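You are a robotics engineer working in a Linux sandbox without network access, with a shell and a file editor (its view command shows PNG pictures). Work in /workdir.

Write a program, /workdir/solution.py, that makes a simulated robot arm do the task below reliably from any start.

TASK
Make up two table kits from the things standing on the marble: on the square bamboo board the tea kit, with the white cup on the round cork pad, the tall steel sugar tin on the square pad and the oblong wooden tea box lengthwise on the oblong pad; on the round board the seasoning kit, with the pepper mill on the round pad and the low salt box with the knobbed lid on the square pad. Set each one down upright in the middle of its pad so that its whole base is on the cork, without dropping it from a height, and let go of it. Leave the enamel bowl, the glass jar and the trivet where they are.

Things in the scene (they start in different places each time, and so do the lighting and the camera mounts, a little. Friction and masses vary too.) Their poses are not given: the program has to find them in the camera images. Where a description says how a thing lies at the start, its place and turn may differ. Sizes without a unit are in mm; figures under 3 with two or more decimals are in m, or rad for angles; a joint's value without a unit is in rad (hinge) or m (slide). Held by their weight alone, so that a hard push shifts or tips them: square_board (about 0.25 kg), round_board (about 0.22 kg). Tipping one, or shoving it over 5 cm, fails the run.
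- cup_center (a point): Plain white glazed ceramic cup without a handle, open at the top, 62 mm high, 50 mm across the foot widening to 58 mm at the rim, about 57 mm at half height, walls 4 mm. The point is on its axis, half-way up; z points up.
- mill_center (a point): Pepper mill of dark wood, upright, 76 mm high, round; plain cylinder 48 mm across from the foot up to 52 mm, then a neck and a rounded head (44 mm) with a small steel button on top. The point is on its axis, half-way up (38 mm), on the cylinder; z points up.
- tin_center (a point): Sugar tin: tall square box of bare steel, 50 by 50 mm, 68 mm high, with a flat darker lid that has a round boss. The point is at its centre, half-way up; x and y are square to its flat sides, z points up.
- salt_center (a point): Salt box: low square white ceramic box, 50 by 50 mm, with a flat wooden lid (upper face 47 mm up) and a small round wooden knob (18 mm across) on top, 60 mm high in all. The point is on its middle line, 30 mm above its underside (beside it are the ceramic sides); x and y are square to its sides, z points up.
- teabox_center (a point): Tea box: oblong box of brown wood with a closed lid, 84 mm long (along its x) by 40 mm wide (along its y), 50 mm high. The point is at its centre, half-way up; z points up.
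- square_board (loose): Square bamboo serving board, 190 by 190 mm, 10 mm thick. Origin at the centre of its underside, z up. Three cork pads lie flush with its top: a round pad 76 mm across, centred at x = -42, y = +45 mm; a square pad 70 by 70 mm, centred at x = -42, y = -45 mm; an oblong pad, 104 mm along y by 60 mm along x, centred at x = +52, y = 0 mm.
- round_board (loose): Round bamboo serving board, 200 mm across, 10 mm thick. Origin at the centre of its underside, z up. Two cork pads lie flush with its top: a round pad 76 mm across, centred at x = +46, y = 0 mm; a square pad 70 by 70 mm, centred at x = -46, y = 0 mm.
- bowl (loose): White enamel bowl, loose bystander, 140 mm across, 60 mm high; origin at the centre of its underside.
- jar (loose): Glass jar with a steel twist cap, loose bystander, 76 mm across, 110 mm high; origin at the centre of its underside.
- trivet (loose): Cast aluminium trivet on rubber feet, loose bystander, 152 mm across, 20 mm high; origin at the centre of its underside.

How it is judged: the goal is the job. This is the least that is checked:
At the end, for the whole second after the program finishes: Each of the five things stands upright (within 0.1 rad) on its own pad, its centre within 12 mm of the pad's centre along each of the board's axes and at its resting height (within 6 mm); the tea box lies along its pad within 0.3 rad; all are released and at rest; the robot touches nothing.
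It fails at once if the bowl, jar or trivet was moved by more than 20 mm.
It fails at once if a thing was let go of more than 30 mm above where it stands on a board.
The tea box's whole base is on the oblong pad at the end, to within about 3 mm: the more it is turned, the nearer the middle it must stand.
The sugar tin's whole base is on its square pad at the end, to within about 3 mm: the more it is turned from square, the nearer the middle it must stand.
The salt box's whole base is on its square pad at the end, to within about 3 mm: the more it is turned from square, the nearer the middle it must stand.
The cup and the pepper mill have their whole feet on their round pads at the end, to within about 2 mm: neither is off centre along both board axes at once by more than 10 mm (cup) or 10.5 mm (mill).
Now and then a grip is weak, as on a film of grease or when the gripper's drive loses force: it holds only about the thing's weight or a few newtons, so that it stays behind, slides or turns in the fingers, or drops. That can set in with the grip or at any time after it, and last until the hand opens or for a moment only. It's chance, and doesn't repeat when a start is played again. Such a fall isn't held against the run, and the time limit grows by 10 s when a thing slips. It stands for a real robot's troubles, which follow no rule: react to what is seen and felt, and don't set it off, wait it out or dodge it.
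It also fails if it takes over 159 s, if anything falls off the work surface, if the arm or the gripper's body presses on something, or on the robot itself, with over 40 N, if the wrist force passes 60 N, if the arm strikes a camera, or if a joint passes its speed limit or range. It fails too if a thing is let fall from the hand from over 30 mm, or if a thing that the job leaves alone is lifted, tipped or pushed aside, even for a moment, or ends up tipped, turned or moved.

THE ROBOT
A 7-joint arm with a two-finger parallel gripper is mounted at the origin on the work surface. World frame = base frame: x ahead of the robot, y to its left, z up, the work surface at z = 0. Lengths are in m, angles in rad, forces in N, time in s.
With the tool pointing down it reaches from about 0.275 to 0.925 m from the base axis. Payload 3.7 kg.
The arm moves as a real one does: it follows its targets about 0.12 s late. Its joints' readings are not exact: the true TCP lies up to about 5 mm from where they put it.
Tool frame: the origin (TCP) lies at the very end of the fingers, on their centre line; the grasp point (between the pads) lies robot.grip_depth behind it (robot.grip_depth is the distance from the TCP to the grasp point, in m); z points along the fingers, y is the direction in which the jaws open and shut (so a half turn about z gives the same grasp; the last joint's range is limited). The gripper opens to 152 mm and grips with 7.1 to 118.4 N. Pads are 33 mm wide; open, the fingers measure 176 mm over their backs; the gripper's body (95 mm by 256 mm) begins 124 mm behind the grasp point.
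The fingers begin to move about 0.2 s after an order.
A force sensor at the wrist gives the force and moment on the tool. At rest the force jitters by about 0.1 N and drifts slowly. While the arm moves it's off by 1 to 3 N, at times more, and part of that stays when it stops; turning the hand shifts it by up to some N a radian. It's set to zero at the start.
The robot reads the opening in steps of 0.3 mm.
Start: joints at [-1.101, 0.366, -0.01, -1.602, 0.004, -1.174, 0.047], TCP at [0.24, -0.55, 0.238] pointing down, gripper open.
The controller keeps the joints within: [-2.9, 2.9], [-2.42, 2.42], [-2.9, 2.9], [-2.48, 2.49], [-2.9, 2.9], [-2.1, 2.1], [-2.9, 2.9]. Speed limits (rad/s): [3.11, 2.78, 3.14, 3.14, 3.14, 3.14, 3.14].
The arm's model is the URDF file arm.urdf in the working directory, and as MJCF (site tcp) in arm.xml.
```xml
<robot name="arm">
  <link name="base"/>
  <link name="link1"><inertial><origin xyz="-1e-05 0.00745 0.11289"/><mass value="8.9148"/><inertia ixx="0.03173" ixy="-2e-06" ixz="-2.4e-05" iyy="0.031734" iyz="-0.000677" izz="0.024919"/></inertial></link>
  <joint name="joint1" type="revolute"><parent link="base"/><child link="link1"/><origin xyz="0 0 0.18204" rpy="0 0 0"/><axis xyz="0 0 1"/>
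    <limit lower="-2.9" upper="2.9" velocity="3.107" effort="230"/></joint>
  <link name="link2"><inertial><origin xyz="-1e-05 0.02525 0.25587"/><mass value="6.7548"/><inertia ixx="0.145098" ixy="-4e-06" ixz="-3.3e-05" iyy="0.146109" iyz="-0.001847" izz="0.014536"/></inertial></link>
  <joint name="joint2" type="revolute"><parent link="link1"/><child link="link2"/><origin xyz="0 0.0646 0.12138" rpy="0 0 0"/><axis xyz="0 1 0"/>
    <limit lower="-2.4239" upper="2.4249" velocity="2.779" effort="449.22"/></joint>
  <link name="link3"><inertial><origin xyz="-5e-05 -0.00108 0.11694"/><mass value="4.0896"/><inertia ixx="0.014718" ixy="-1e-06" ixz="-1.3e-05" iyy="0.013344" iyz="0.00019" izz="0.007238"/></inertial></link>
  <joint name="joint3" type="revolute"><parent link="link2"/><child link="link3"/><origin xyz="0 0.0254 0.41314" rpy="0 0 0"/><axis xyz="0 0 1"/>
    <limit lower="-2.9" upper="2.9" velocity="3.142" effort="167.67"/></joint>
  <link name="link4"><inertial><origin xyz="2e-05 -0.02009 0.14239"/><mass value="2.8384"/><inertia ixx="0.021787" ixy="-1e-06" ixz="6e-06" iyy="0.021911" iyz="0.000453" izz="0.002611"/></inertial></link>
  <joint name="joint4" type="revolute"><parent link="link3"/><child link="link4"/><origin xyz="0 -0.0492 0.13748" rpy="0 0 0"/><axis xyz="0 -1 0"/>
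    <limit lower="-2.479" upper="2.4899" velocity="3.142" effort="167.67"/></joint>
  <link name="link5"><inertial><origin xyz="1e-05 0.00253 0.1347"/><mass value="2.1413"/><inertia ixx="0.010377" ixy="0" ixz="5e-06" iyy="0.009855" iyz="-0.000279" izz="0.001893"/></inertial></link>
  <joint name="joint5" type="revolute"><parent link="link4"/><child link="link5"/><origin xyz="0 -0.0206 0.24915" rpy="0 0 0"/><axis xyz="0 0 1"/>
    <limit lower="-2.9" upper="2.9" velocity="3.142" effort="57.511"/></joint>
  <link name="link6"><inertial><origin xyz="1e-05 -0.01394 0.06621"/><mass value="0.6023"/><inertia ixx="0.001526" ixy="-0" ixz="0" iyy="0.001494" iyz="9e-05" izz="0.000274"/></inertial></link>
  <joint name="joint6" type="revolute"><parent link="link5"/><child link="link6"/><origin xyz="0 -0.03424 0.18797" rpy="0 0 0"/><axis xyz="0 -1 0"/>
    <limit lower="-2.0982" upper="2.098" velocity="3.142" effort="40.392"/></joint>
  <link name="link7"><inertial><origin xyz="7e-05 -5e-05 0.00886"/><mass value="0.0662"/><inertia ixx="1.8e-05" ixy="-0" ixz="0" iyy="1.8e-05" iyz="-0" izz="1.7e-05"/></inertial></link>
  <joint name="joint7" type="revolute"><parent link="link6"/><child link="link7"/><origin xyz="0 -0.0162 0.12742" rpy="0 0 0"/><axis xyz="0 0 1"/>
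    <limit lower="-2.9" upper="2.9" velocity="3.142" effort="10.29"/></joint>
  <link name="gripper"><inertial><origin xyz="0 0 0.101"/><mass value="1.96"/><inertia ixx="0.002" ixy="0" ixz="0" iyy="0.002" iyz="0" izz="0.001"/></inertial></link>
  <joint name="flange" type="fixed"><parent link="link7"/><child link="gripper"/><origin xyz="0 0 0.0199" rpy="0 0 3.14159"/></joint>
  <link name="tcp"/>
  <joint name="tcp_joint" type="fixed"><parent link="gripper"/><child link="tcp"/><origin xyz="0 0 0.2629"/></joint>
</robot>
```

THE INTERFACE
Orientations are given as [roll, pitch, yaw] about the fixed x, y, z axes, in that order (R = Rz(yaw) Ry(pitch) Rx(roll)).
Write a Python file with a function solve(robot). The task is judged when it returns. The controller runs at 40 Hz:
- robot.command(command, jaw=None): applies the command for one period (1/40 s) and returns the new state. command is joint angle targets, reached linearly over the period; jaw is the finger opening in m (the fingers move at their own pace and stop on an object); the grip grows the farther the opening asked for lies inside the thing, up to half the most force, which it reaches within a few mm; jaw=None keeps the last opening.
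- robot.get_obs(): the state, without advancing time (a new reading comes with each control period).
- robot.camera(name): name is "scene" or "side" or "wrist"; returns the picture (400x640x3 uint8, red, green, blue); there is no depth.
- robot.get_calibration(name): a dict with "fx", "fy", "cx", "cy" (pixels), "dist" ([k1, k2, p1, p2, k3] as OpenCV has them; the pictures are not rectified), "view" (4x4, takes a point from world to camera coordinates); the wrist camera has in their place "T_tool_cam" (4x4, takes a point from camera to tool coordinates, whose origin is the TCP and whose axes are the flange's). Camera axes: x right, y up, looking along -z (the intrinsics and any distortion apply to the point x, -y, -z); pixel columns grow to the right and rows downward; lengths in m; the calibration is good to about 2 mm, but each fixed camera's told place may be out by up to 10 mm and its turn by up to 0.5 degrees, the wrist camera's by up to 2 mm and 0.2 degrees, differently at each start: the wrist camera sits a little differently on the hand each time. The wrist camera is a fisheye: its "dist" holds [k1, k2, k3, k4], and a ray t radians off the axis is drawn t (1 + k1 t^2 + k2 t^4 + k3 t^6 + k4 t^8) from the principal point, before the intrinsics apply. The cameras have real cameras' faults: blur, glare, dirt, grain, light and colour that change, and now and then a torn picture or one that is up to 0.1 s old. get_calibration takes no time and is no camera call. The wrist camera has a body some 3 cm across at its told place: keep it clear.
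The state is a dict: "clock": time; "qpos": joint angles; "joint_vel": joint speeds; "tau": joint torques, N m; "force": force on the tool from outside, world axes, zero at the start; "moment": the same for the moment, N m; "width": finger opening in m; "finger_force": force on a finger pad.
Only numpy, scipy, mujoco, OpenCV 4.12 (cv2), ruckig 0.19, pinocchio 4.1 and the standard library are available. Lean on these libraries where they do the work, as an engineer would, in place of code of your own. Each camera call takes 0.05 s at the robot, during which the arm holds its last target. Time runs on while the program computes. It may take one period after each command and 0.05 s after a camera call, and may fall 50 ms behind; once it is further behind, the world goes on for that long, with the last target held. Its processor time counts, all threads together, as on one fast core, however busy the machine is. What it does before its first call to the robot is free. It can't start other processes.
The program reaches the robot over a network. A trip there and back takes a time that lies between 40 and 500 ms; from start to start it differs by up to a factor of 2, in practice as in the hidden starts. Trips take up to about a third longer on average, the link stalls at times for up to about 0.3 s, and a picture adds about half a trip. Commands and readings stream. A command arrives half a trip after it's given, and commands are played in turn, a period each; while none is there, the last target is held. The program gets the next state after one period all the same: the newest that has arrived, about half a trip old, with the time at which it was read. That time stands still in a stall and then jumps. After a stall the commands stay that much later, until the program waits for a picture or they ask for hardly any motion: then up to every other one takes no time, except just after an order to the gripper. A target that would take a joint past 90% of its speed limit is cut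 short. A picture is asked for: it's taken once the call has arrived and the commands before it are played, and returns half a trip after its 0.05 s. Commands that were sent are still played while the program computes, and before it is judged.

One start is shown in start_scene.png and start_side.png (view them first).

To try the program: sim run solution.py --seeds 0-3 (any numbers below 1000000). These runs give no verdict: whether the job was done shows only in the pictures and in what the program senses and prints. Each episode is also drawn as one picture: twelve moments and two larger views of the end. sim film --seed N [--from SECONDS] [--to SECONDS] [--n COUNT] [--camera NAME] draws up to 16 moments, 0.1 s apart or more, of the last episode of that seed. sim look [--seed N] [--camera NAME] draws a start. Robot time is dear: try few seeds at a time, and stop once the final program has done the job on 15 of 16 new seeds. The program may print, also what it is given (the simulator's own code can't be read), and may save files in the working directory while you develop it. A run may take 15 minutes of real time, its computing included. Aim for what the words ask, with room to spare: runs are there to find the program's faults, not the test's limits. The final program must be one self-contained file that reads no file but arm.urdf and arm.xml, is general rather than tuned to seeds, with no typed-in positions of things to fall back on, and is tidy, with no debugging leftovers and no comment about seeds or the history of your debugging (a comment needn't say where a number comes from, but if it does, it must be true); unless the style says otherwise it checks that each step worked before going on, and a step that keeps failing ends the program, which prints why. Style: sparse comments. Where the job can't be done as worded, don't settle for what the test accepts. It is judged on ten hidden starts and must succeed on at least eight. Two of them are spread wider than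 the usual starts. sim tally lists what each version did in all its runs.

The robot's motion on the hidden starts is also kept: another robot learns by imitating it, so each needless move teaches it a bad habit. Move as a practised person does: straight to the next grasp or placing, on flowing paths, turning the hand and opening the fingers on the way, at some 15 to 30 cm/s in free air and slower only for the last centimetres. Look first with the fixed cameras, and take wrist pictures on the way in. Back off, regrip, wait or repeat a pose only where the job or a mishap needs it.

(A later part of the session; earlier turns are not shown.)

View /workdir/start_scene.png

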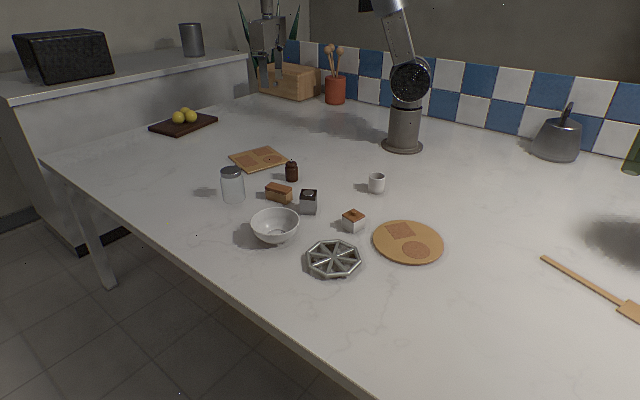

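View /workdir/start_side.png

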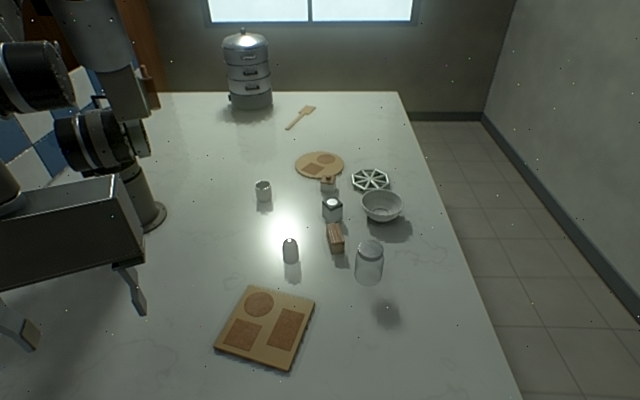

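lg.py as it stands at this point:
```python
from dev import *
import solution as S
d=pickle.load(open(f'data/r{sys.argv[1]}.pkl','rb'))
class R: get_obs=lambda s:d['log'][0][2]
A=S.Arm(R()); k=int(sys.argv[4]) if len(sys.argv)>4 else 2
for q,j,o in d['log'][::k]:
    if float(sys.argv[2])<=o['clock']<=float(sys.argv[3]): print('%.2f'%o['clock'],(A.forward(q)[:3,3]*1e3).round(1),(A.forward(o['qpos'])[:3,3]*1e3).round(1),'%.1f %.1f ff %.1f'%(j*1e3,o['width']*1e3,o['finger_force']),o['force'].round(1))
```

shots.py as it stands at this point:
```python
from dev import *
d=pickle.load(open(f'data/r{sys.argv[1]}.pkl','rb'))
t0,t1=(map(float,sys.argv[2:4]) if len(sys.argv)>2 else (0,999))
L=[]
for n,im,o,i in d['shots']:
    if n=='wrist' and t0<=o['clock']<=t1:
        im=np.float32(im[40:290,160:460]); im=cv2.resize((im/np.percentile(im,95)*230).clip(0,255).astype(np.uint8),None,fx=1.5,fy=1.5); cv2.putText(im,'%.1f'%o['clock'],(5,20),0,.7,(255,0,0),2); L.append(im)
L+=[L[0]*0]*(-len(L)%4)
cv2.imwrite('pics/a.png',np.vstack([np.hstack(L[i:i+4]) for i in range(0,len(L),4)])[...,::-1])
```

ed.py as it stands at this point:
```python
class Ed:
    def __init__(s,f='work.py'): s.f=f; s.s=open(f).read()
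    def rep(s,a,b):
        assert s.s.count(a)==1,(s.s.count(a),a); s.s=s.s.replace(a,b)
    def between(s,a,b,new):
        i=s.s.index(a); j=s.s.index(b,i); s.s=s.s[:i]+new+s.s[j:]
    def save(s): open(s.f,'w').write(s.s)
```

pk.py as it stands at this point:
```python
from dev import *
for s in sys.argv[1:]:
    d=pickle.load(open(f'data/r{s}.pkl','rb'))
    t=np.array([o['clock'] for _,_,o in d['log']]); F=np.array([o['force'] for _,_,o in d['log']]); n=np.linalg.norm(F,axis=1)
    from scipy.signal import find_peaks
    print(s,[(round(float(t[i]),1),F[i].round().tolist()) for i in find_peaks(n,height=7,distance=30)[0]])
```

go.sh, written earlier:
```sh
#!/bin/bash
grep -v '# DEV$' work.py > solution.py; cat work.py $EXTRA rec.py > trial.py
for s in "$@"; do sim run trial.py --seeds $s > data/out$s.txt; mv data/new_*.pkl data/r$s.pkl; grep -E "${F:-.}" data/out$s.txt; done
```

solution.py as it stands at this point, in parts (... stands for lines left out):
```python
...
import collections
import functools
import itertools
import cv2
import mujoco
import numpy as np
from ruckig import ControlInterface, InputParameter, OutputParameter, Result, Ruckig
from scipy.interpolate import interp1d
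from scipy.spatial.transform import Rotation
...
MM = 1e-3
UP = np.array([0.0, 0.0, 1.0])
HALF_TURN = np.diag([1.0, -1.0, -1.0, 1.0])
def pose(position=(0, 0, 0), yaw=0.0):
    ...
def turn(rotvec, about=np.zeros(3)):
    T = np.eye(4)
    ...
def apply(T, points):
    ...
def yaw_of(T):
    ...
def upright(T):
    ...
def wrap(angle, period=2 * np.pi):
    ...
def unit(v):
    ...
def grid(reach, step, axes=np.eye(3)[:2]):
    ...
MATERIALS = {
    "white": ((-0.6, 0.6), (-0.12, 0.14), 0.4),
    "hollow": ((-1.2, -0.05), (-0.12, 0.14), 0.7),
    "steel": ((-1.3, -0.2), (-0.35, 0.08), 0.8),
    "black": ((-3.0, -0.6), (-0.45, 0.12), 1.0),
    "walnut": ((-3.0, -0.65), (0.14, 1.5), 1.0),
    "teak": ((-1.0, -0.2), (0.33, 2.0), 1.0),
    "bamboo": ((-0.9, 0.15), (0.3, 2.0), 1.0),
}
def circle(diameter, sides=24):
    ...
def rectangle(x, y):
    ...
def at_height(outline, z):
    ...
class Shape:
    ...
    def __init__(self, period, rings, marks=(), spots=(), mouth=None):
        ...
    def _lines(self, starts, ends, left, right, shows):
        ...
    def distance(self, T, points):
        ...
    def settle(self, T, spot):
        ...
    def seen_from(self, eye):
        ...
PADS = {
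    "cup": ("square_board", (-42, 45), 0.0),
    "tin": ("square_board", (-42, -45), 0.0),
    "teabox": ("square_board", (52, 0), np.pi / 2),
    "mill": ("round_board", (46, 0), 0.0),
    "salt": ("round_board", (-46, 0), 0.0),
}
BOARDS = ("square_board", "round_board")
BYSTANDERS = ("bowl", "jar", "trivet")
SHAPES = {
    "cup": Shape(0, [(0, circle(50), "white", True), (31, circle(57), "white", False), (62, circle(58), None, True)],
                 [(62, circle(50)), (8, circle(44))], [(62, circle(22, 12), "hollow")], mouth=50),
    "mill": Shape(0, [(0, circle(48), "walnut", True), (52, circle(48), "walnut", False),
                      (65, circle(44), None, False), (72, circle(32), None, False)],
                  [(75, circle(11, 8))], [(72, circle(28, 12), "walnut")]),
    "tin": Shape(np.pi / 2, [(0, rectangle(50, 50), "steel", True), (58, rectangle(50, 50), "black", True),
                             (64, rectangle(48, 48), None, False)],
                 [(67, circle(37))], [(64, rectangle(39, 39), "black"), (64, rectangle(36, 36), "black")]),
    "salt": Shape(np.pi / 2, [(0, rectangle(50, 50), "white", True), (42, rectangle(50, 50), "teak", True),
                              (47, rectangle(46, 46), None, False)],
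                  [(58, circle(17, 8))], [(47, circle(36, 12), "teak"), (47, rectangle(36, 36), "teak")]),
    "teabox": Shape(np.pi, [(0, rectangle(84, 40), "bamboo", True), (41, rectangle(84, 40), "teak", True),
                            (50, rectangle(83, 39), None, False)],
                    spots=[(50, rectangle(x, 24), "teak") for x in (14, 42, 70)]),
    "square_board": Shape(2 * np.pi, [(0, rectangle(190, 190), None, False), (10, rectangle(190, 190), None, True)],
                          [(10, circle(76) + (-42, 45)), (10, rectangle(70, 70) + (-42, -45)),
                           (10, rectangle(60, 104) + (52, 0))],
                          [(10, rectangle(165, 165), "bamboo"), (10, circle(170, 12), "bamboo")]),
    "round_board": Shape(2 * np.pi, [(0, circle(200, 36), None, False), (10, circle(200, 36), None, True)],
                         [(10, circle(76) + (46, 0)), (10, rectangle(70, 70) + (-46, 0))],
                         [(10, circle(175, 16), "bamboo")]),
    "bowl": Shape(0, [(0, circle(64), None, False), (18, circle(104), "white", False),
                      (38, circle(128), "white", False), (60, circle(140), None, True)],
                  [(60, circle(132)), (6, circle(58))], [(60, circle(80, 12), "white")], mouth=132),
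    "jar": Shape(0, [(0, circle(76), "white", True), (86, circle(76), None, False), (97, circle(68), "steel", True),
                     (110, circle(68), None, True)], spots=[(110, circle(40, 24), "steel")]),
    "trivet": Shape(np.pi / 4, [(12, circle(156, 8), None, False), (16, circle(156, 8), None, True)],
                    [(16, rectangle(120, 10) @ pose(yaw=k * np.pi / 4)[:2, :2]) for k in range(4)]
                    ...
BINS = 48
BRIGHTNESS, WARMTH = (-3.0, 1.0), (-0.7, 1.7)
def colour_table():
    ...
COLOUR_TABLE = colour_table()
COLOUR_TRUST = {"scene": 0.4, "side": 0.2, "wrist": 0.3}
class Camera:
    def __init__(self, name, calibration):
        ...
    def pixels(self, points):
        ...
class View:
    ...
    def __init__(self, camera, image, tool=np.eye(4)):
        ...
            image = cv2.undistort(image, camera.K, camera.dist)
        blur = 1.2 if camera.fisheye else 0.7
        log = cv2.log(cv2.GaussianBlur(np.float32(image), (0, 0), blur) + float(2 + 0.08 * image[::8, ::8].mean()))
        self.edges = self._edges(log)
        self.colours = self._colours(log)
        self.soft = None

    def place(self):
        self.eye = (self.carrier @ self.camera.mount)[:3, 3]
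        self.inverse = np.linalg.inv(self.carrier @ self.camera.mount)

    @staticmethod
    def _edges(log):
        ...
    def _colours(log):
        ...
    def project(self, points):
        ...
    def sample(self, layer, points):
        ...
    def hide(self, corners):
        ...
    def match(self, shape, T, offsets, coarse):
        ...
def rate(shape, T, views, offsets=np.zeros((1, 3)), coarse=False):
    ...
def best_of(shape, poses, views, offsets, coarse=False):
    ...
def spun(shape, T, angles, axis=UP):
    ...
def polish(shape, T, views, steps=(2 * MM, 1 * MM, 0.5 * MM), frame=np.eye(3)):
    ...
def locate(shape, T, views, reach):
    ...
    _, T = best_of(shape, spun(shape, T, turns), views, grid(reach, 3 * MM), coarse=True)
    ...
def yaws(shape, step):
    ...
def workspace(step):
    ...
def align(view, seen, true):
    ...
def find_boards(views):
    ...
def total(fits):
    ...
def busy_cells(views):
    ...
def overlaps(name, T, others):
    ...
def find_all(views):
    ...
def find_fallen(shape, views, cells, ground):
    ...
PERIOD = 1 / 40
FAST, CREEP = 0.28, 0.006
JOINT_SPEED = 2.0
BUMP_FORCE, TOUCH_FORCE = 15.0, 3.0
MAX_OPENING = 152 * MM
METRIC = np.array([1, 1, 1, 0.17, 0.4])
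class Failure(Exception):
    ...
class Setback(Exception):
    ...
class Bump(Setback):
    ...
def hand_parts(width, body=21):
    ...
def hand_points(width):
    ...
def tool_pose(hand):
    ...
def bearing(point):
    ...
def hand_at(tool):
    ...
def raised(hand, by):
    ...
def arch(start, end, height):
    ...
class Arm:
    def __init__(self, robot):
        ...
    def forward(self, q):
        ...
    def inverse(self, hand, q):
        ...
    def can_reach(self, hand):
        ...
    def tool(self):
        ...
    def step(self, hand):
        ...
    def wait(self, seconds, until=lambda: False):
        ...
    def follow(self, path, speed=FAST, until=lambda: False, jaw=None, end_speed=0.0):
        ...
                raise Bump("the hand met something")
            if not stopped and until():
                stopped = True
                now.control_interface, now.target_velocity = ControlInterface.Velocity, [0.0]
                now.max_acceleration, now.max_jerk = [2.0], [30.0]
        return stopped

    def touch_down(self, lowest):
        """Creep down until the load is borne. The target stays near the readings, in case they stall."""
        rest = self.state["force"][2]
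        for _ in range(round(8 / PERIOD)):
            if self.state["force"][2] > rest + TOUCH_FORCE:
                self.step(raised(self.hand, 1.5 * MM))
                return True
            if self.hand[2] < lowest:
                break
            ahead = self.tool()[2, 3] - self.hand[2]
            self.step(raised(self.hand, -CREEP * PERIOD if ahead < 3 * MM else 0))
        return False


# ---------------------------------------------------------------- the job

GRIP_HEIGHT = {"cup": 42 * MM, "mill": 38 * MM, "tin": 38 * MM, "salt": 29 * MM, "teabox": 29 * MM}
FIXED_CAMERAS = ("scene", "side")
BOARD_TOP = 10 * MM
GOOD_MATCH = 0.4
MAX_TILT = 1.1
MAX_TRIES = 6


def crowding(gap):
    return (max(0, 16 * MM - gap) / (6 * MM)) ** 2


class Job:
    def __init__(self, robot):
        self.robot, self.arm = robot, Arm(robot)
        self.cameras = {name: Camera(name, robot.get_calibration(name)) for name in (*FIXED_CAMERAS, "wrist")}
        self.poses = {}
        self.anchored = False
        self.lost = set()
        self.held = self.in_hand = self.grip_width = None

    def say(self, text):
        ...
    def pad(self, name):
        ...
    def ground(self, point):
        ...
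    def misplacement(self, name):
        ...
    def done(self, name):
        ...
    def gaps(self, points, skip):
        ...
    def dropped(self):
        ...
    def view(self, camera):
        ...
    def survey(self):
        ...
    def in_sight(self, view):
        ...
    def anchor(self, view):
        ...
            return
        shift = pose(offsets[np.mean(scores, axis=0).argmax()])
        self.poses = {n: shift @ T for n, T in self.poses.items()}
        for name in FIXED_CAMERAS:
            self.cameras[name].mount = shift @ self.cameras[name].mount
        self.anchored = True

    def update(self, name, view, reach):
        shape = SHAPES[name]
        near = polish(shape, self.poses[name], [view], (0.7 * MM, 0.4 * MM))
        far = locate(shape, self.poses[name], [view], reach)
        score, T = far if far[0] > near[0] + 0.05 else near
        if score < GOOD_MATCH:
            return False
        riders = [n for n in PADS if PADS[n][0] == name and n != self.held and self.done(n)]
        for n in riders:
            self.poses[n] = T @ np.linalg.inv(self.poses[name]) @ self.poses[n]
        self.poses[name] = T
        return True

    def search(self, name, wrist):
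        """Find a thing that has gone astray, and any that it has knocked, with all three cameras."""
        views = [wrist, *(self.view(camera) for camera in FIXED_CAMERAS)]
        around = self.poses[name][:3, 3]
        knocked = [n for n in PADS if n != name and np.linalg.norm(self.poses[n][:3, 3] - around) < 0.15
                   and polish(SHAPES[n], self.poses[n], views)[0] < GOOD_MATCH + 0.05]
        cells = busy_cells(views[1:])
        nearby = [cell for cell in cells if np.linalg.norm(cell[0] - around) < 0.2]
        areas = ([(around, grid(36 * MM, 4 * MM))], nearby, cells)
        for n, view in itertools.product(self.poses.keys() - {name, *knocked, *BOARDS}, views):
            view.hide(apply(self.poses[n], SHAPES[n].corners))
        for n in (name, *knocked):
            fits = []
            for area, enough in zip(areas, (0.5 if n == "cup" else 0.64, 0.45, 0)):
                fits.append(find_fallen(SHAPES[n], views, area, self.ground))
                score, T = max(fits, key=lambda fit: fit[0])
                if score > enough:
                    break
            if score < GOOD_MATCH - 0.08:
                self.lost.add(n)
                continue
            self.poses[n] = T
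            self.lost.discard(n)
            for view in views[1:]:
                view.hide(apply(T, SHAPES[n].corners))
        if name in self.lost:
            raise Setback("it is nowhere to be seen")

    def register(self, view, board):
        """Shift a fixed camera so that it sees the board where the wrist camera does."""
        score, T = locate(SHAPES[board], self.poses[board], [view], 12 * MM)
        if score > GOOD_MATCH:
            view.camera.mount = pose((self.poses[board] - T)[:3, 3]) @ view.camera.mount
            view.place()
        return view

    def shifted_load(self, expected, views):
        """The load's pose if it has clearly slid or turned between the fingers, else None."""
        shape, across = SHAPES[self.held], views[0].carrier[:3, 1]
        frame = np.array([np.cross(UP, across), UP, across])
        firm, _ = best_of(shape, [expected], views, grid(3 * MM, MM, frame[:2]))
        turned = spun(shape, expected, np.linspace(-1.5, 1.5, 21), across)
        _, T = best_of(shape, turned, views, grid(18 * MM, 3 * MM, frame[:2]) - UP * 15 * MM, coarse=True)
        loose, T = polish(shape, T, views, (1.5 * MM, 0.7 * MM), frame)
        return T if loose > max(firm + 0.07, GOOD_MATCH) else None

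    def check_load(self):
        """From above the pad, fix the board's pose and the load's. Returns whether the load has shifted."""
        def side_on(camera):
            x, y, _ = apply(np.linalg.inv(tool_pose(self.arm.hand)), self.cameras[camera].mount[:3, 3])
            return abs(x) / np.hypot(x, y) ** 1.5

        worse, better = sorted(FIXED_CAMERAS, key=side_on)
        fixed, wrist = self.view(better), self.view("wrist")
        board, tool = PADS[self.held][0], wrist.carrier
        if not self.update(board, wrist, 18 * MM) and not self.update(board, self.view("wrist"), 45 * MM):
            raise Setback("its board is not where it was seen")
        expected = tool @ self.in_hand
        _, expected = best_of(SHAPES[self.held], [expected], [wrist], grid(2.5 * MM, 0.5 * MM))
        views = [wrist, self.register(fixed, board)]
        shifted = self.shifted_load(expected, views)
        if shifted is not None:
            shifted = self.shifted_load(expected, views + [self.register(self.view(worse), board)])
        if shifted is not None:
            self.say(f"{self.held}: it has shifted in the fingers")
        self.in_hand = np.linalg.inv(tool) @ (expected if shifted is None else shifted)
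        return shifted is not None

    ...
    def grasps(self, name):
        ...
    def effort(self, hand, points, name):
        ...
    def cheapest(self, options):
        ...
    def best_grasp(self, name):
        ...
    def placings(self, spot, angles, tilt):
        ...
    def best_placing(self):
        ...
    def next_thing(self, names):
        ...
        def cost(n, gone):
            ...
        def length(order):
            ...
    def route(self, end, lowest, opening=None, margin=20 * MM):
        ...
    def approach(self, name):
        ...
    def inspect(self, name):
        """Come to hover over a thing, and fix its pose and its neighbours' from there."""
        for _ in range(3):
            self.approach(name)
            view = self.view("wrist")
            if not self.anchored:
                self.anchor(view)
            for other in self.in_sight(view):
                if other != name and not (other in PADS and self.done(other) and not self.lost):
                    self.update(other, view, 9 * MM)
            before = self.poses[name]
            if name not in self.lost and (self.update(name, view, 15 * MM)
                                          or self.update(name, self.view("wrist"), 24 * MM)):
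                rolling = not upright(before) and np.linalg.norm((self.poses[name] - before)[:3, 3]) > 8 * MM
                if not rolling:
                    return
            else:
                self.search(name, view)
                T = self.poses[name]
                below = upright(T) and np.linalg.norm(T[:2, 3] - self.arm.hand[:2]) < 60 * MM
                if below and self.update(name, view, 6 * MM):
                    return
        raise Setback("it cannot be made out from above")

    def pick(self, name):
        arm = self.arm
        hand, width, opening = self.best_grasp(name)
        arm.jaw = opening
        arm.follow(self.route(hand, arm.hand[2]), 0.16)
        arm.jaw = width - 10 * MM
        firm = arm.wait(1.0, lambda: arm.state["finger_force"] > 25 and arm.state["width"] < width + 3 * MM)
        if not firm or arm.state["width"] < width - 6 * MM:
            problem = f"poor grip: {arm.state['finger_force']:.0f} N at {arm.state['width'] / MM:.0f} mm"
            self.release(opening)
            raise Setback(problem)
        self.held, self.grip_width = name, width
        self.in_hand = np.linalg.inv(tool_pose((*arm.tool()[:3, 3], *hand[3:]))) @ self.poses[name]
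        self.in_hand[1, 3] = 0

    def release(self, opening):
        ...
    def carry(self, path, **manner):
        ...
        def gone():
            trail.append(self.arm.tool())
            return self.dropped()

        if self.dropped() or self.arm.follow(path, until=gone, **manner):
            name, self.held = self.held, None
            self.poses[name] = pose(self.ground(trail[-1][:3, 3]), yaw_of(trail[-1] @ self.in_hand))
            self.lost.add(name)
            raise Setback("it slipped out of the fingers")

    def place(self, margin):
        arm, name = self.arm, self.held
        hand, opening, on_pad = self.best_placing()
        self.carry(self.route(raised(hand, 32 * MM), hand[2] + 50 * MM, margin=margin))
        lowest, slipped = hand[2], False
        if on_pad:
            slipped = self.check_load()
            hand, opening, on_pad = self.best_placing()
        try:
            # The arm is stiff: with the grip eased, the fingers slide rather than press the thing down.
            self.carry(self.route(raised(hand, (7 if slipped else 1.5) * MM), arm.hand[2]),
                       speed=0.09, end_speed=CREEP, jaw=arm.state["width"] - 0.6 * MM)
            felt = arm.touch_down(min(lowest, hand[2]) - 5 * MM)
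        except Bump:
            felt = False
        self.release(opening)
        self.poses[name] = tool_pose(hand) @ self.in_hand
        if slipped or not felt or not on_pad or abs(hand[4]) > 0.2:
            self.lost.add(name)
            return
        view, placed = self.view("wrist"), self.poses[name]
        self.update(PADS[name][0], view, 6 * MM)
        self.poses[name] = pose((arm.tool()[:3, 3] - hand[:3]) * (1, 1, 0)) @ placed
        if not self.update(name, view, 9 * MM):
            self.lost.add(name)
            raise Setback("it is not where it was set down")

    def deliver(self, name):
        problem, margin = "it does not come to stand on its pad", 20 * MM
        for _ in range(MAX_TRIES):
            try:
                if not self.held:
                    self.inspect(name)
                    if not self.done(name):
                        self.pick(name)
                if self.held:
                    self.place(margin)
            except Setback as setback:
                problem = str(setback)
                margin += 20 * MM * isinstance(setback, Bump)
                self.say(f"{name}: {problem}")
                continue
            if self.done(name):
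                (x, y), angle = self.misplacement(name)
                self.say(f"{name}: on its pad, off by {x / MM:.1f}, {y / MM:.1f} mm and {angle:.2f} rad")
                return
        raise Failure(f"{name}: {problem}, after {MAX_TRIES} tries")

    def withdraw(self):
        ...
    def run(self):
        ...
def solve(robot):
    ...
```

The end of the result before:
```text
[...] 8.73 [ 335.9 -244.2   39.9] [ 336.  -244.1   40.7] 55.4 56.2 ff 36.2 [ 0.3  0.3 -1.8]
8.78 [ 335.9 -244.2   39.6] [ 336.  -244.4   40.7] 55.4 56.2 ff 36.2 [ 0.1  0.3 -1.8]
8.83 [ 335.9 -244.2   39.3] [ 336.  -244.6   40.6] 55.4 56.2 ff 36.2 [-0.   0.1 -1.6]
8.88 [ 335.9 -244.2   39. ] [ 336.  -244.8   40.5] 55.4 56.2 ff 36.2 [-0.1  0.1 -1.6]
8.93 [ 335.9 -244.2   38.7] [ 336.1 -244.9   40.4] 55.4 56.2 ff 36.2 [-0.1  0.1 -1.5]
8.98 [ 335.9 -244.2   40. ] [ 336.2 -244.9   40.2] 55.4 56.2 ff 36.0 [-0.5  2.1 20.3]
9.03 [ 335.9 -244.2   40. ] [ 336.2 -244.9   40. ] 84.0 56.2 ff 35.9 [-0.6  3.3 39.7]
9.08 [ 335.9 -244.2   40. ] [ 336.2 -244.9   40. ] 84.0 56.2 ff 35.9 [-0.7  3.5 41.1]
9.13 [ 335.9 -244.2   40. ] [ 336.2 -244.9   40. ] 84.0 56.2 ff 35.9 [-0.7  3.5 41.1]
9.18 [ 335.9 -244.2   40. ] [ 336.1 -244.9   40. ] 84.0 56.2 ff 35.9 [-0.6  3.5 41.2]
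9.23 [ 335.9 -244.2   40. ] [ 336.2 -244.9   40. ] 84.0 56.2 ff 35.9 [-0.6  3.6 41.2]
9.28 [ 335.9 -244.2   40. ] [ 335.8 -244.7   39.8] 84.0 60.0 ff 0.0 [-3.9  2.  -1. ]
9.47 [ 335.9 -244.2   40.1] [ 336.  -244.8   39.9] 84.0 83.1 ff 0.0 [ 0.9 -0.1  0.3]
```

```bash
cd /workdir; grep -E '^ +(28|30|31)\.' data/out1.txt; python3 lg.py 1 12.9 14.1 2; python3 lg.py 1 21.3 22.4 4;python3 lg.py 1 29.5 30.6 4; python3 shots.py 1 25 32
```

View /workdir/pics/a.png

```text
     28.9 s     square_board 0.64 0.64 [-2.9 -0.4]
     28.9 s     hold teabox 0.53 0.56 [-2.9  6.1 -6.7] 1.15 w 0.0399 ff 59
     28.9 s     route 0.058 0.058 short 0.000
     30.2 s     contact True -0.1 [ 0.441 -0.245  0.026 -1.115 -0.   ]
     30.7 s     square_board 0.62 0.62 [2.1 0.7]
     30.7 s     teabox 0.56 0.63 [ 4.5 -9.5]
     30.7 s     route 0.110 0.110 short 0.000
     31.9 s     square_board 0.68 0.68 [-0.7 -0.3]
     31.9 s     teabox 0.66 0.77 [-5.   8.5]
     31.9 s  teabox: on its pad, off by -1.0, 2.2 mm and -0.00 rad
     31.9 s     route 0.125 0.125 short 0.000
12.92 [570.   11.5  26.5] [570.1  11.9  25.9] 40.0 70.3 ff 0.0 [-0.3 -0.   0.2]
12.97 [570.   11.5  26.5] [570.   11.9  25.9] 40.0 61.7 ff 0.0 [-0.3  0.   0.1]
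13.02 [570.   11.5  26.5] [569.8  11.9  25.8] 40.0 51.2 ff 0.9 [-0.5  0.3 -0.2]
13.07 [570.   11.5  26.5] [569.9  11.9  25.8] 40.0 49.7 ff 59.1 [-0.4 -0.2  0.6]
13.12 [570.   11.5  26.8] [569.9  11.9  25.8] 40.0 49.7 ff 59.1 [-0.5 -0.   1.2]
13.17 [570.   11.5  27.8] [569.9  11.9  25.8] 40.0 49.7 ff 59.1 [-0.6  0.1  1.1]
13.22 [570.   11.5  30.1] [569.9  11.9  25.8] 40.0 49.9 ff 44.5 [ 0.1 -0.4  0.7]
13.27 [570.   11.5  34. ] [570.   11.9  25.8] 40.0 49.9 ff 10.8 [0.2 0.  0.7]
13.32 [570.   11.5  39.7] [569.9  11.9  25.8] 40.0 49.9 ff 8.4 [ 0.2 -0.   0.7]
13.37 [570.   11.5  47.1] [569.9  11.9  26.1] 40.0 49.9 ff 8.1 [ 1.1  0.1 -1.9]
13.42 [569.9  11.3  56.3] [568.1  11.8  27.8] 40.0 49.9 ff 8.1 [ 0.6 -0.4 -2.9]
13.47 [569.7  11.   67.2] [565.   11.6  31.7] 40.0 49.9 ff 8.1 [-0.2 -0.6 -2.7]
13.52 [569.3  10.2  79.6] [562.8  11.5  38.1] 40.0 49.9 ff 8.1 [-1.9 -0.4 -3.4]
13.57 [568.1   8.2  92.8] [562.9  11.6  47.1] 40.0 49.9 ff 8.1 [-0.8 -0.5 -1.7]
13.62 [565.3   3.3 105.4] [563.4  11.7  57.7] 40.0 49.9 ff 8.1 [-0.5 -0.4 -2. ]
13.67 [560.1  -5.8 114.2] [563.7  11.9  69.6] 40.0 47.4 ff 0.0 [ 1.6  0.2 -0.8]
13.72 [553.6 -17.1 118.5] [563.3  11.7  82.4] 40.0 42.7 ff 0.0 [ 0.3  2.2 -0.7]
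13.77 [547.1 -28.3 120.4] [561.9   9.   95. ] 40.0 40.9 ff 0.0 [2.  2.8 1.5]
13.82 [542.3 -36.6 121.1] [559.4   3.  105.9] 40.0 40.4 ff 0.0 [-1.7  1.  -1. ]
13.87 [540.  -40.7 121.3] [558.5  -5.9 115. ] 40.0 40.2 ff 0.0 [2.2 1.1 2.8]
13.92 [539.5 -41.5 121.3] [555.2 -16.3 120.4] 40.0 40.2 ff 0.0 [ 0.5 -0.9  2.8]
13.97 [539.5 -41.5 121.3] [550.2 -25.7 122.7] 40.0 39.9 ff 0.0 [-1.3 -1.7  1.4]
14.02 [539.5 -41.5 121.6] [546.1 -32.2 123.4] 40.0 39.9 ff 0.0 [-1.6 -3.1  0.3]
14.07 [539.5 -41.5 122.6] [543.7 -35.7 123.3] 40.0 39.9 ff 0.0 [-1.2 -1.9  0.7]
21.32 [ 376.6 -325.4   39.5] [ 377.7 -324.4   51.8] 49.1 49.7 ff 59.1 [ 0.  -0.  -2.2]
21.43 [ 376.6 -325.4   37.8] [ 377.1 -324.    42.9] 49.1 49.9 ff 47.8 [ 0.2 -0.  -2.7]
21.52 [ 376.6 -325.4   37.3] [ 376.4 -324.    37.8] 49.1 49.9 ff 34.6 [-0.1  0.4 -3. ]
21.62 [ 376.6 -325.4   36.7] [ 376.4 -324.8   36.9] 49.1 49.9 ff 34.6 [ 0.  -0.1 -1.8]
21.73 [ 376.6 -325.4   36.1] [ 376.6 -325.4   36.8] 49.1 49.9 ff 34.6 [ 0.1 -0.1 -1.6]
21.82 [ 376.6 -325.4   35.5] [ 376.7 -325.7   36.7] 49.1 49.9 ff 34.6 [ 0.2  0.3 -1.7]
21.93 [ 376.6 -325.4   34.9] [ 376.8 -325.9   36.6] 49.1 49.9 ff 34.6 [ 0.   0.1 -2. ]
22.02 [ 376.6 -325.4   36. ] [ 376.9 -325.9   36.2] 49.1 49.9 ff 34.6 [-0.6  4.3 20.3]
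22.12 [ 376.6 -325.4   36. ] [ 376.9 -325.9   36.1] 76.0 49.9 ff 34.6 [-0.9  6.7 35.4]
22.23 [ 376.6 -325.4   36. ] [ 376.9 -325.8   36.1] 76.0 49.9 ff 34.6 [-0.8  6.6 35.5]
22.32 [ 376.6 -325.4   36. ] [ 376.6 -325.8   35.9] 76.0 53.5 ff 0.0 [-3.1  1.9 -0.3]
29.52 [ 441.2 -245.    30.4] [ 441.8 -244.7   43.8] 39.3 39.9 ff 59.2 [ 0.1  0.1 -1.4]
29.62 [ 441.2 -245.    28.2] [ 440.9 -244.6   34.4] 39.3 39.9 ff 41.4 [ 0.6 -0.1 -1.7]
29.73 [ 441.2 -245.    27.7] [ 440.2 -244.5   28.5] 39.3 39.9 ff 25.9 [ 0.   0.4 -2. ]
29.82 [ 441.2 -245.    27.1] [ 440.5 -244.8   27.1] 39.3 39.9 ff 25.9 [-0.   0.  -1.3]
29.93 [ 441.2 -245.    26.5] [ 441.1 -245.1   27.1] 39.3 39.9 ff 25.9 [ 0.2 -0.  -1. ]
30.02 [ 441.2 -245.    25.9] [ 441.3 -245.2   27. ] 39.3 39.9 ff 25.9 [ 0.1  0.  -0.9]
30.12 [ 441.2 -245.    25.3] [ 441.5 -245.3   26.9] 39.3 39.9 ff 25.9 [ 0.   0.1 -0.9]
30.23 [ 441.2 -245.    26.3] [ 441.6 -245.4   26.4] 39.3 39.9 ff 25.9 [-0.1 -0.1  2.7]
30.32 [ 441.2 -245.    26.3] [ 441.5 -245.4   25.6] 66.0 39.9 ff 25.9 [0.8 0.3 1.9]
30.43 [ 441.2 -245.    26.3] [ 441.5 -245.4   25.6] 66.0 39.9 ff 25.9 [0.6 0.2 1.5]
30.52 [ 441.2 -245.    26.3] [ 441.5 -245.4   25.5] 66.0 43.7 ff 0.0 [-0.2  0.3  0.1]
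```

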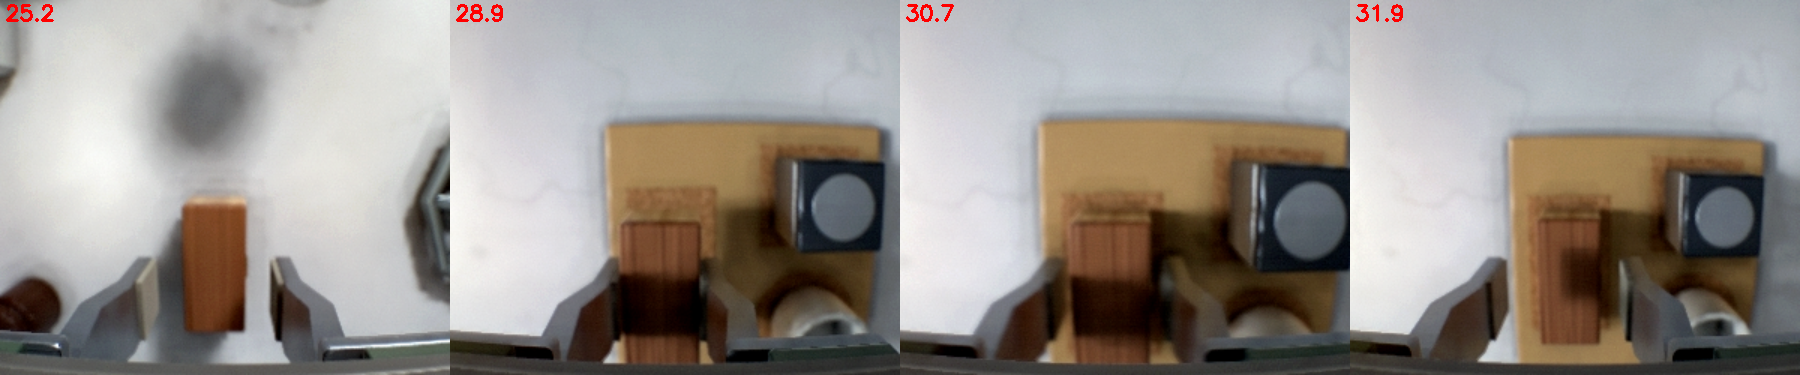

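```bash
cd /workdir; python3 - <<'E'
from ed import Ed
e=Ed()
e.between("    def touch_down(","\n\n# ------",'''    def touch_down(self, lowest):
        """Creep down until the load is borne. The target stays near the readings, in case they stall."""
        rest = self.state["force"][2]
        for _ in range(round(8 / PERIOD)):
            height = self.tool()[2, 3]
            if self.state["force"][2] > rest + TOUCH_FORCE:
                self.step(raised(self.hand, 2 * MM))
                return
            if height < lowest:
                return
            self.step(raised(self.hand, -CREEP * PERIOD if height - self.hand[2] < 3 * MM else 0))
        raise Setback("it does not come down")
''')
e.between("    def place(self","    def deliver(",'''    def place(self, margin):
        arm, name = self.arm, self.held
        hand, opening, on_pad = self.best_placing()
        self.carry(self.route(raised(hand, 32 * MM), hand[2] + 50 * MM, margin=margin))
        planned = hand[2]
        if on_pad:
            self.check_load()
            hand, opening, on_pad = self.best_placing()
        sure = self.secure and on_pad and abs(hand[4]) < 0.2
        try:
            # The arm is stiff: with the grip eased, the fingers slide rather than press the thing down.
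            self.carry(self.route(raised(hand, (1.5 if sure else 7) * MM), arm.hand[2]),
                       speed=0.09 if sure else 0.04, end_speed=CREEP, jaw=arm.state["width"] - 0.3 * MM)
            arm.touch_down(hand[2] + MM if sure else min(planned, hand[2]) - 6 * MM)
        except Bump:
            sure = False
        self.say(f"   contact {sure} {(arm.tool()[2, 3] - hand[2]) / MM:.1f} {hand.round(3)} ff {arm.state['finger_force']:.0f}")  # DEV
        self.release(opening)
        self.poses[name] = placed = pose((arm.tool()[:3, 3] - hand[:3]) * (1, 1, 0)) @ tool_pose(hand) @ self.in_hand
        self.lost.add(name)
        if sure:
            view = self.view("wrist")
            self.update(PADS[name][0], view, 6 * MM)
            if self.update(name, view, 12 * MM, inertia=0.18):
                self.lost.discard(name)

'''.replace(" = placed = "," = "))
e.rep("    def update(self, name, view, reach):\n",'''    def update(self, name, view, reach, inertia=0.05):
        """Refine a pose; a match farther off must beat the one close by. Returns whether the thing is there."""
''')
e.rep("near[0] + 0.05 else","near[0] + inertia else")
e.rep('''        self.held = self.in_hand = self.grip_width = None
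''','''        self.held = self.in_hand = self.grip_width = None
        self.secure = True
''')
e.rep("self.held, self.grip_width = name, width","self.held, self.grip_width, self.secure = name, width, True")
e.rep('''            trail.append(self.arm.tool())
''','''            trail.append(self.arm.tool())
            if self.arm.jaw < self.arm.state["width"] - 3 * MM and self.arm.state["finger_force"] < FIRM_GRIP:
                self.secure = False
''')
e.rep('["finger_force"] > 25','["finger_force"] > FIRM_GRIP')
e.rep("GOOD_MATCH = 0.4\n","GOOD_MATCH = 0.4\nFIRM_GRIP = 25.0\n")
e.rep(" Returns whether the load has shifted.","")
e.rep('''        if shifted is not None:
            shifted = self''','''        if shifted is not None or not self.secure:
            shifted = self''')
e.rep('''shifted in the fingers")
''','''shifted in the fingers")
            self.secure = False
''')
e.rep("        return shifted is not None\n","")
e.rep("max(firm + 0.07, GOOD_MATCH)","max(firm + (0.07 if self.secure else 0.04), GOOD_MATCH)")
e.between("    def search(self","    def register(",'''    def search(self, name, wrist):
        """Find a thing that has gone astray, and any that it has knocked, with all three cameras."""
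        views = [wrist, *(self.view(camera) for camera in FIXED_CAMERAS)]
        around, cells = self.poses[name][:3, 3], busy_cells(views[1:])
        to_beat = {name: 0.33}
        for n, T in self.poses.items():
            if n in PADS and n != name and np.linalg.norm(T[:3, 3] - around) < 0.15:
                score = max(locate(SHAPES[n], T, some, 6 * MM)[0] for some in (views, views[1:]))
                if score < GOOD_MATCH:
                    to_beat[n] = max(GOOD_MATCH, score + 0.12)
        for n, view in itertools.product(self.poses.keys() - {*to_beat, *BOARDS}, views):
            view.hide(apply(self.poses[n], SHAPES[n].corners))
        for n in to_beat:
            spot = self.ground(apply(self.poses[n], SHAPES[n].centre))
            nearby = [cell for cell in cells if np.linalg.norm(cell[0] - spot) < 0.2]
            stages = (([(spot, grid(36 * MM, 4 * MM))], 0.5 if n == "cup" else 0.62), (nearby, 0.45), (cells, 0))
            fits = []
            for area, enough in stages:
                fits.append(find_fallen(SHAPES[n], views, area, self.ground))
                score, T = max(fits, key=lambda fit: fit[0])
                if score > enough:
                    break
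            self.say(f"   search {n} {[round(float(f[0]), 2) for f in fits]} {T[:3, 3].round(3)} {T[:3, 2].round(2)} {T[:3, 0].round(2)}")  # DEV
            if score > to_beat[n]:
                self.poses[n] = T
                self.lost.discard(n)
                for view in views:
                    view.hide(apply(T, SHAPES[n].corners))
            elif n == name:
                self.lost.add(name)
                raise Setback("it is nowhere to be seen")

''')
e.rep('''                if below and self.update(name, view, 6 * MM):''','''                if self.done(name) or (below and self.update(name, self.view("wrist"), 6 * MM)):''')
e.rep("                self.search(name, view)\n","                self.search(name, view)\n")
e.save()
E
export F='seed|peaks|:|hold|contact|pick|search|Error|line'; ./go.sh 2 3 4; python3 pk.py 2 3 4
```

```text
seed 2: ran (44.18 s, 1.71 s of it while the program computed)
  peaks (forces smoothed over 0.04 s; joint_speed as a share of its limit): {'wrist_N': 31.6, 'joint_speed': 0.35}
  printed:
      4.6 s     pick teabox [ 0.461 -0.012  0.018 -1.282 -0.   ] open 0.064 gap 0.060
      8.5 s     hold teabox 0.57 0.53 [-0.  -0.1  3.1] 0.00 w 0.0399 ff 59
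      9.9 s     contact True -0.5 [ 0.669  0.268  0.028 -1.958 -0.   ]
     10.3 s  teabox: on its pad, off by 1.7, -0.3 mm and -0.02 rad
     12.4 s     pick cup [ 0.592  0.023  0.031 -1.696 -0.   ] open 0.082 gap 0.045
     15.9 s     hold cup 0.67 0.66 [ 0.   0.  -0.8] 0.00 w 0.0572 ff 59
     17.3 s     contact True -0.2 [ 0.598  0.345  0.04  -1.173 -0.   ]
     17.7 s  cup: on its pad, off by 0.2, 1.1 mm and 0.00 rad
     19.6 s     pick salt [ 0.466  0.162  0.018 -1.281 -0.   ] open 0.074 gap 0.037
     23.8 s     hold salt 0.76 0.73 [ 0.6 -2.1  6.6] 0.03 w 0.0499 ff 59
     25.2 s     contact True -0.1 [ 0.419 -0.365  0.027 -1.306 -0.   ]
     25.7 s  salt: on its pad, off by 1.7, 1.6 mm and 0.01 rad
     28.1 s     pick mill [ 0.663 -0.2    0.026 -0.782 -0.   ] open 0.072 gap 0.015
     31.8 s     hold mill 0.70 0.70 [ 1.1 -1.1  5.9] 0.04 w 0.0472 ff 59
     33.2 s     contact True -0.0 [ 0.441 -0.453  0.036 -0.782 -0.   ]
     33.8 s  mill: on its pad, off by 0.5, 0.7 mm and 0.00 rad
     36.0 s     pick tin [ 0.531 -0.182  0.026 -1.533 -0.   ] open 0.074 gap 0.081
     40.0 s     hold tin 0.75 0.73 [ 1.4 -0.6  3.7] 0.00 w 0.0497 ff 59
     41.4 s     contact True -0.1 [ 0.563  0.262  0.036 -0.406 -0.   ]
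     41.9 s  tin: on its pad, off by 1.6, 1.2 mm and 0.02 rad
seed 2 drawn, picture: /workdir/pics/film_15_2.png
seed 3: ran (41.71 s, 1.37 s of it while the program computed)
  peaks (forces smoothed over 0.04 s; joint_speed as a share of its limit): {'wrist_N': 28.78, 'joint_speed': 0.48}
  printed:
      4.3 s     pick salt [ 0.605 -0.087  0.018 -1.376 -0.   ] open 0.074 gap 0.023
      8.7 s     hold salt 0.48 0.49 [ 0.8 -1.3  5.9] 0.00 w 0.0497 ff 59
      9.9 s     contact True -0.0 [ 0.475  0.348  0.027 -1.005 -0.   ]
     10.4 s  salt: on its pad, off by -0.4, -0.4 mm and 0.02 rad
     12.2 s     pick tin [ 0.589  0.183  0.026 -0.967 -0.   ] open 0.074 gap 0.027
     16.3 s     hold tin 0.80 0.81 [ 0.3 -3.   7.5] 0.00 w 0.0499 ff 59
     17.6 s     contact True -0.1 [ 0.573 -0.327  0.036 -1.471 -0.   ]
     18.0 s  tin: on its pad, off by 0.5, -1.8 mm and 0.01 rad
     20.0 s     pick cup [ 0.497 -0.079  0.031 -1.471 -0.   ] open 0.082 gap 0.097
     22.8 s     hold cup 0.65 0.66 [-0.3  2.9 -4.5] 0.04 w 0.0572 ff 59
     24.1 s     contact True 0.0 [ 0.564 -0.236  0.04  -1.471 -0.   ]
     24.6 s  cup: on its pad, off by 1.3, -1.4 mm and 0.00 rad
     26.9 s     pick mill [ 0.669  0.081  0.026 -1.209 -0.   ] open 0.072 gap 0.014
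     30.1 s     hold mill 0.58 0.64 [-1.9  5.   0.6] 0.39 w 0.0472 ff 59
     31.3 s     contact True -0.0 [ 0.523  0.271  0.036 -1.209 -0.   ]
     31.7 s  mill: on its pad, off by 1.4, -2.8 mm and 0.00 rad
     33.6 s     pick teabox [ 0.47   0.146  0.018 -0.271 -0.   ] open 0.064 gap 0.022
     37.6 s     hold teabox 0.71 0.74 [-0.1  0.7  0.8] 0.10 w 0.0399 ff 35
     39.0 s     contact True -0.3 [ 0.661 -0.272  0.027 -1.479 -0.   ]
     39.4 s  teabox: on its pad, off by -0.7, 0.1 mm and -0.03 rad
seed 3 drawn, picture: /workdir/pics/film_16_3.png
seed 4: ran (45.53 s, 1.81 s of it while the program computed)
  peaks (forces smoothed over 0.04 s; joint_speed as a share of its limit): {'wrist_N': 40.7, 'joint_speed': 0.44}
  printed:
      4.3 s     pick cup [ 0.526 -0.135  0.031 -1.159 -0.   ] open 0.082 gap 0.044
      8.7 s     hold cup 0.62 0.62 [0. 0. 0.] 0.00 w 0.0570 ff 59
     10.0 s     contact True -0.1 [ 0.423  0.341  0.04  -0.897 -0.   ]
     10.4 s  cup: on its pad, off by 1.2, 0.4 mm and 0.00 rad
     12.3 s     pick teabox [ 0.62   0.211  0.018 -0.72  -0.   ] open 0.064 gap 0.067
     15.7 s     hold teabox 0.57 0.56 [-1.2 -2.7  6.1] 0.15 w 0.0399 ff 59
     16.9 s     contact True 0.6 [ 0.492  0.263  0.027  1.154 -0.   ]
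     17.3 s  teabox: on its pad, off by 0.6, 0.2 mm and 0.01 rad
     19.3 s     pick tin [ 0.556  0.047  0.026  0.591 -0.   ] open 0.074 gap 0.021
     22.8 s     hold tin 0.65 0.59 [0.6 1.4 5.2] 0.00 w 0.0497 ff 59
     24.0 s     contact True -0.0 [ 0.387  0.258  0.036  1.158 -0.   ]
     24.4 s  tin: on its pad, off by 0.3, 0.8 mm and 0.02 rad
     26.9 s     pick mill [ 0.602 -0.037  0.026  1.158 -0.   ] open 0.072 gap 0.060
     29.0 s  mill: it slipped out of the fingers
     30.6 s     search mill 0.74 [ 0.596 -0.039  0.   ] [0. 0. 1.] [1. 0. 0.]
     30.6 s     pick mill [ 0.597 -0.038  0.026  1.106 -0.   ] open 0.072 gap 0.065
     34.6 s     hold mill 0.66 0.65 [0.3 0.6 2.9] 0.04 w 0.0469 ff 59
     35.9 s     contact True -0.1 [ 0.525 -0.397  0.036  1.106 -0.   ]
     36.3 s  mill: on its pad, off by 1.0, 0.4 mm and 0.00 rad
     38.5 s     pick salt [ 0.694 -0.187  0.018  0.804 -0.   ] open 0.074 gap 0.011
     41.6 s     hold salt 0.67 0.69 [1.2 0.9 6.7] 0.00 w 0.0497 ff 59
     42.8 s     contact True 0.0 [ 0.472 -0.318  0.027  0.602 -0.   ]
     43.2 s  salt: on its pad, off by -0.8, 0.3 mm and 0.00 rad
seed 4 drawn, picture: /workdir/pics/film_17_4.png
2 [(17.3, [-2.0, 1.0, 20.0]), (25.2, [-1.0, 5.0, 31.0]), (33.3, [-0.0, 3.0, 25.0]), (41.4, [-5.0, 1.0, 28.0])]
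3 [(10.0, [-2.0, -0.0, 29.0]), (17.7, [-1.0, 3.0, 24.0]), (24.2, [-3.0, -3.0, 24.0]), (31.4, [-2.0, 0.0, 24.0]), (39.1, [-3.0, 2.0, 24.0])]
4 [(10.1, [-1.0, -1.0, 29.0]), (24.0, [-2.0, -1.0, 41.0]), (36.0, [1.0, 4.0, 24.0]), (40.4, [8.0, 1.0, 1.0]), (42.9, [1.0, 3.0, 29.0])]
Traceback (most recent call last):
  File "<stdin>", line 43, in <module>
  File "/workdir/ed.py", line 4, in rep
    assert s.s.count(a)==1,(s.s.count(a),a); s.s=s.s.replace(a,b)
           ^^^^^^^^^^^^^^^
AssertionError: (0, '    def update(self, name, view, reach):\n')
```

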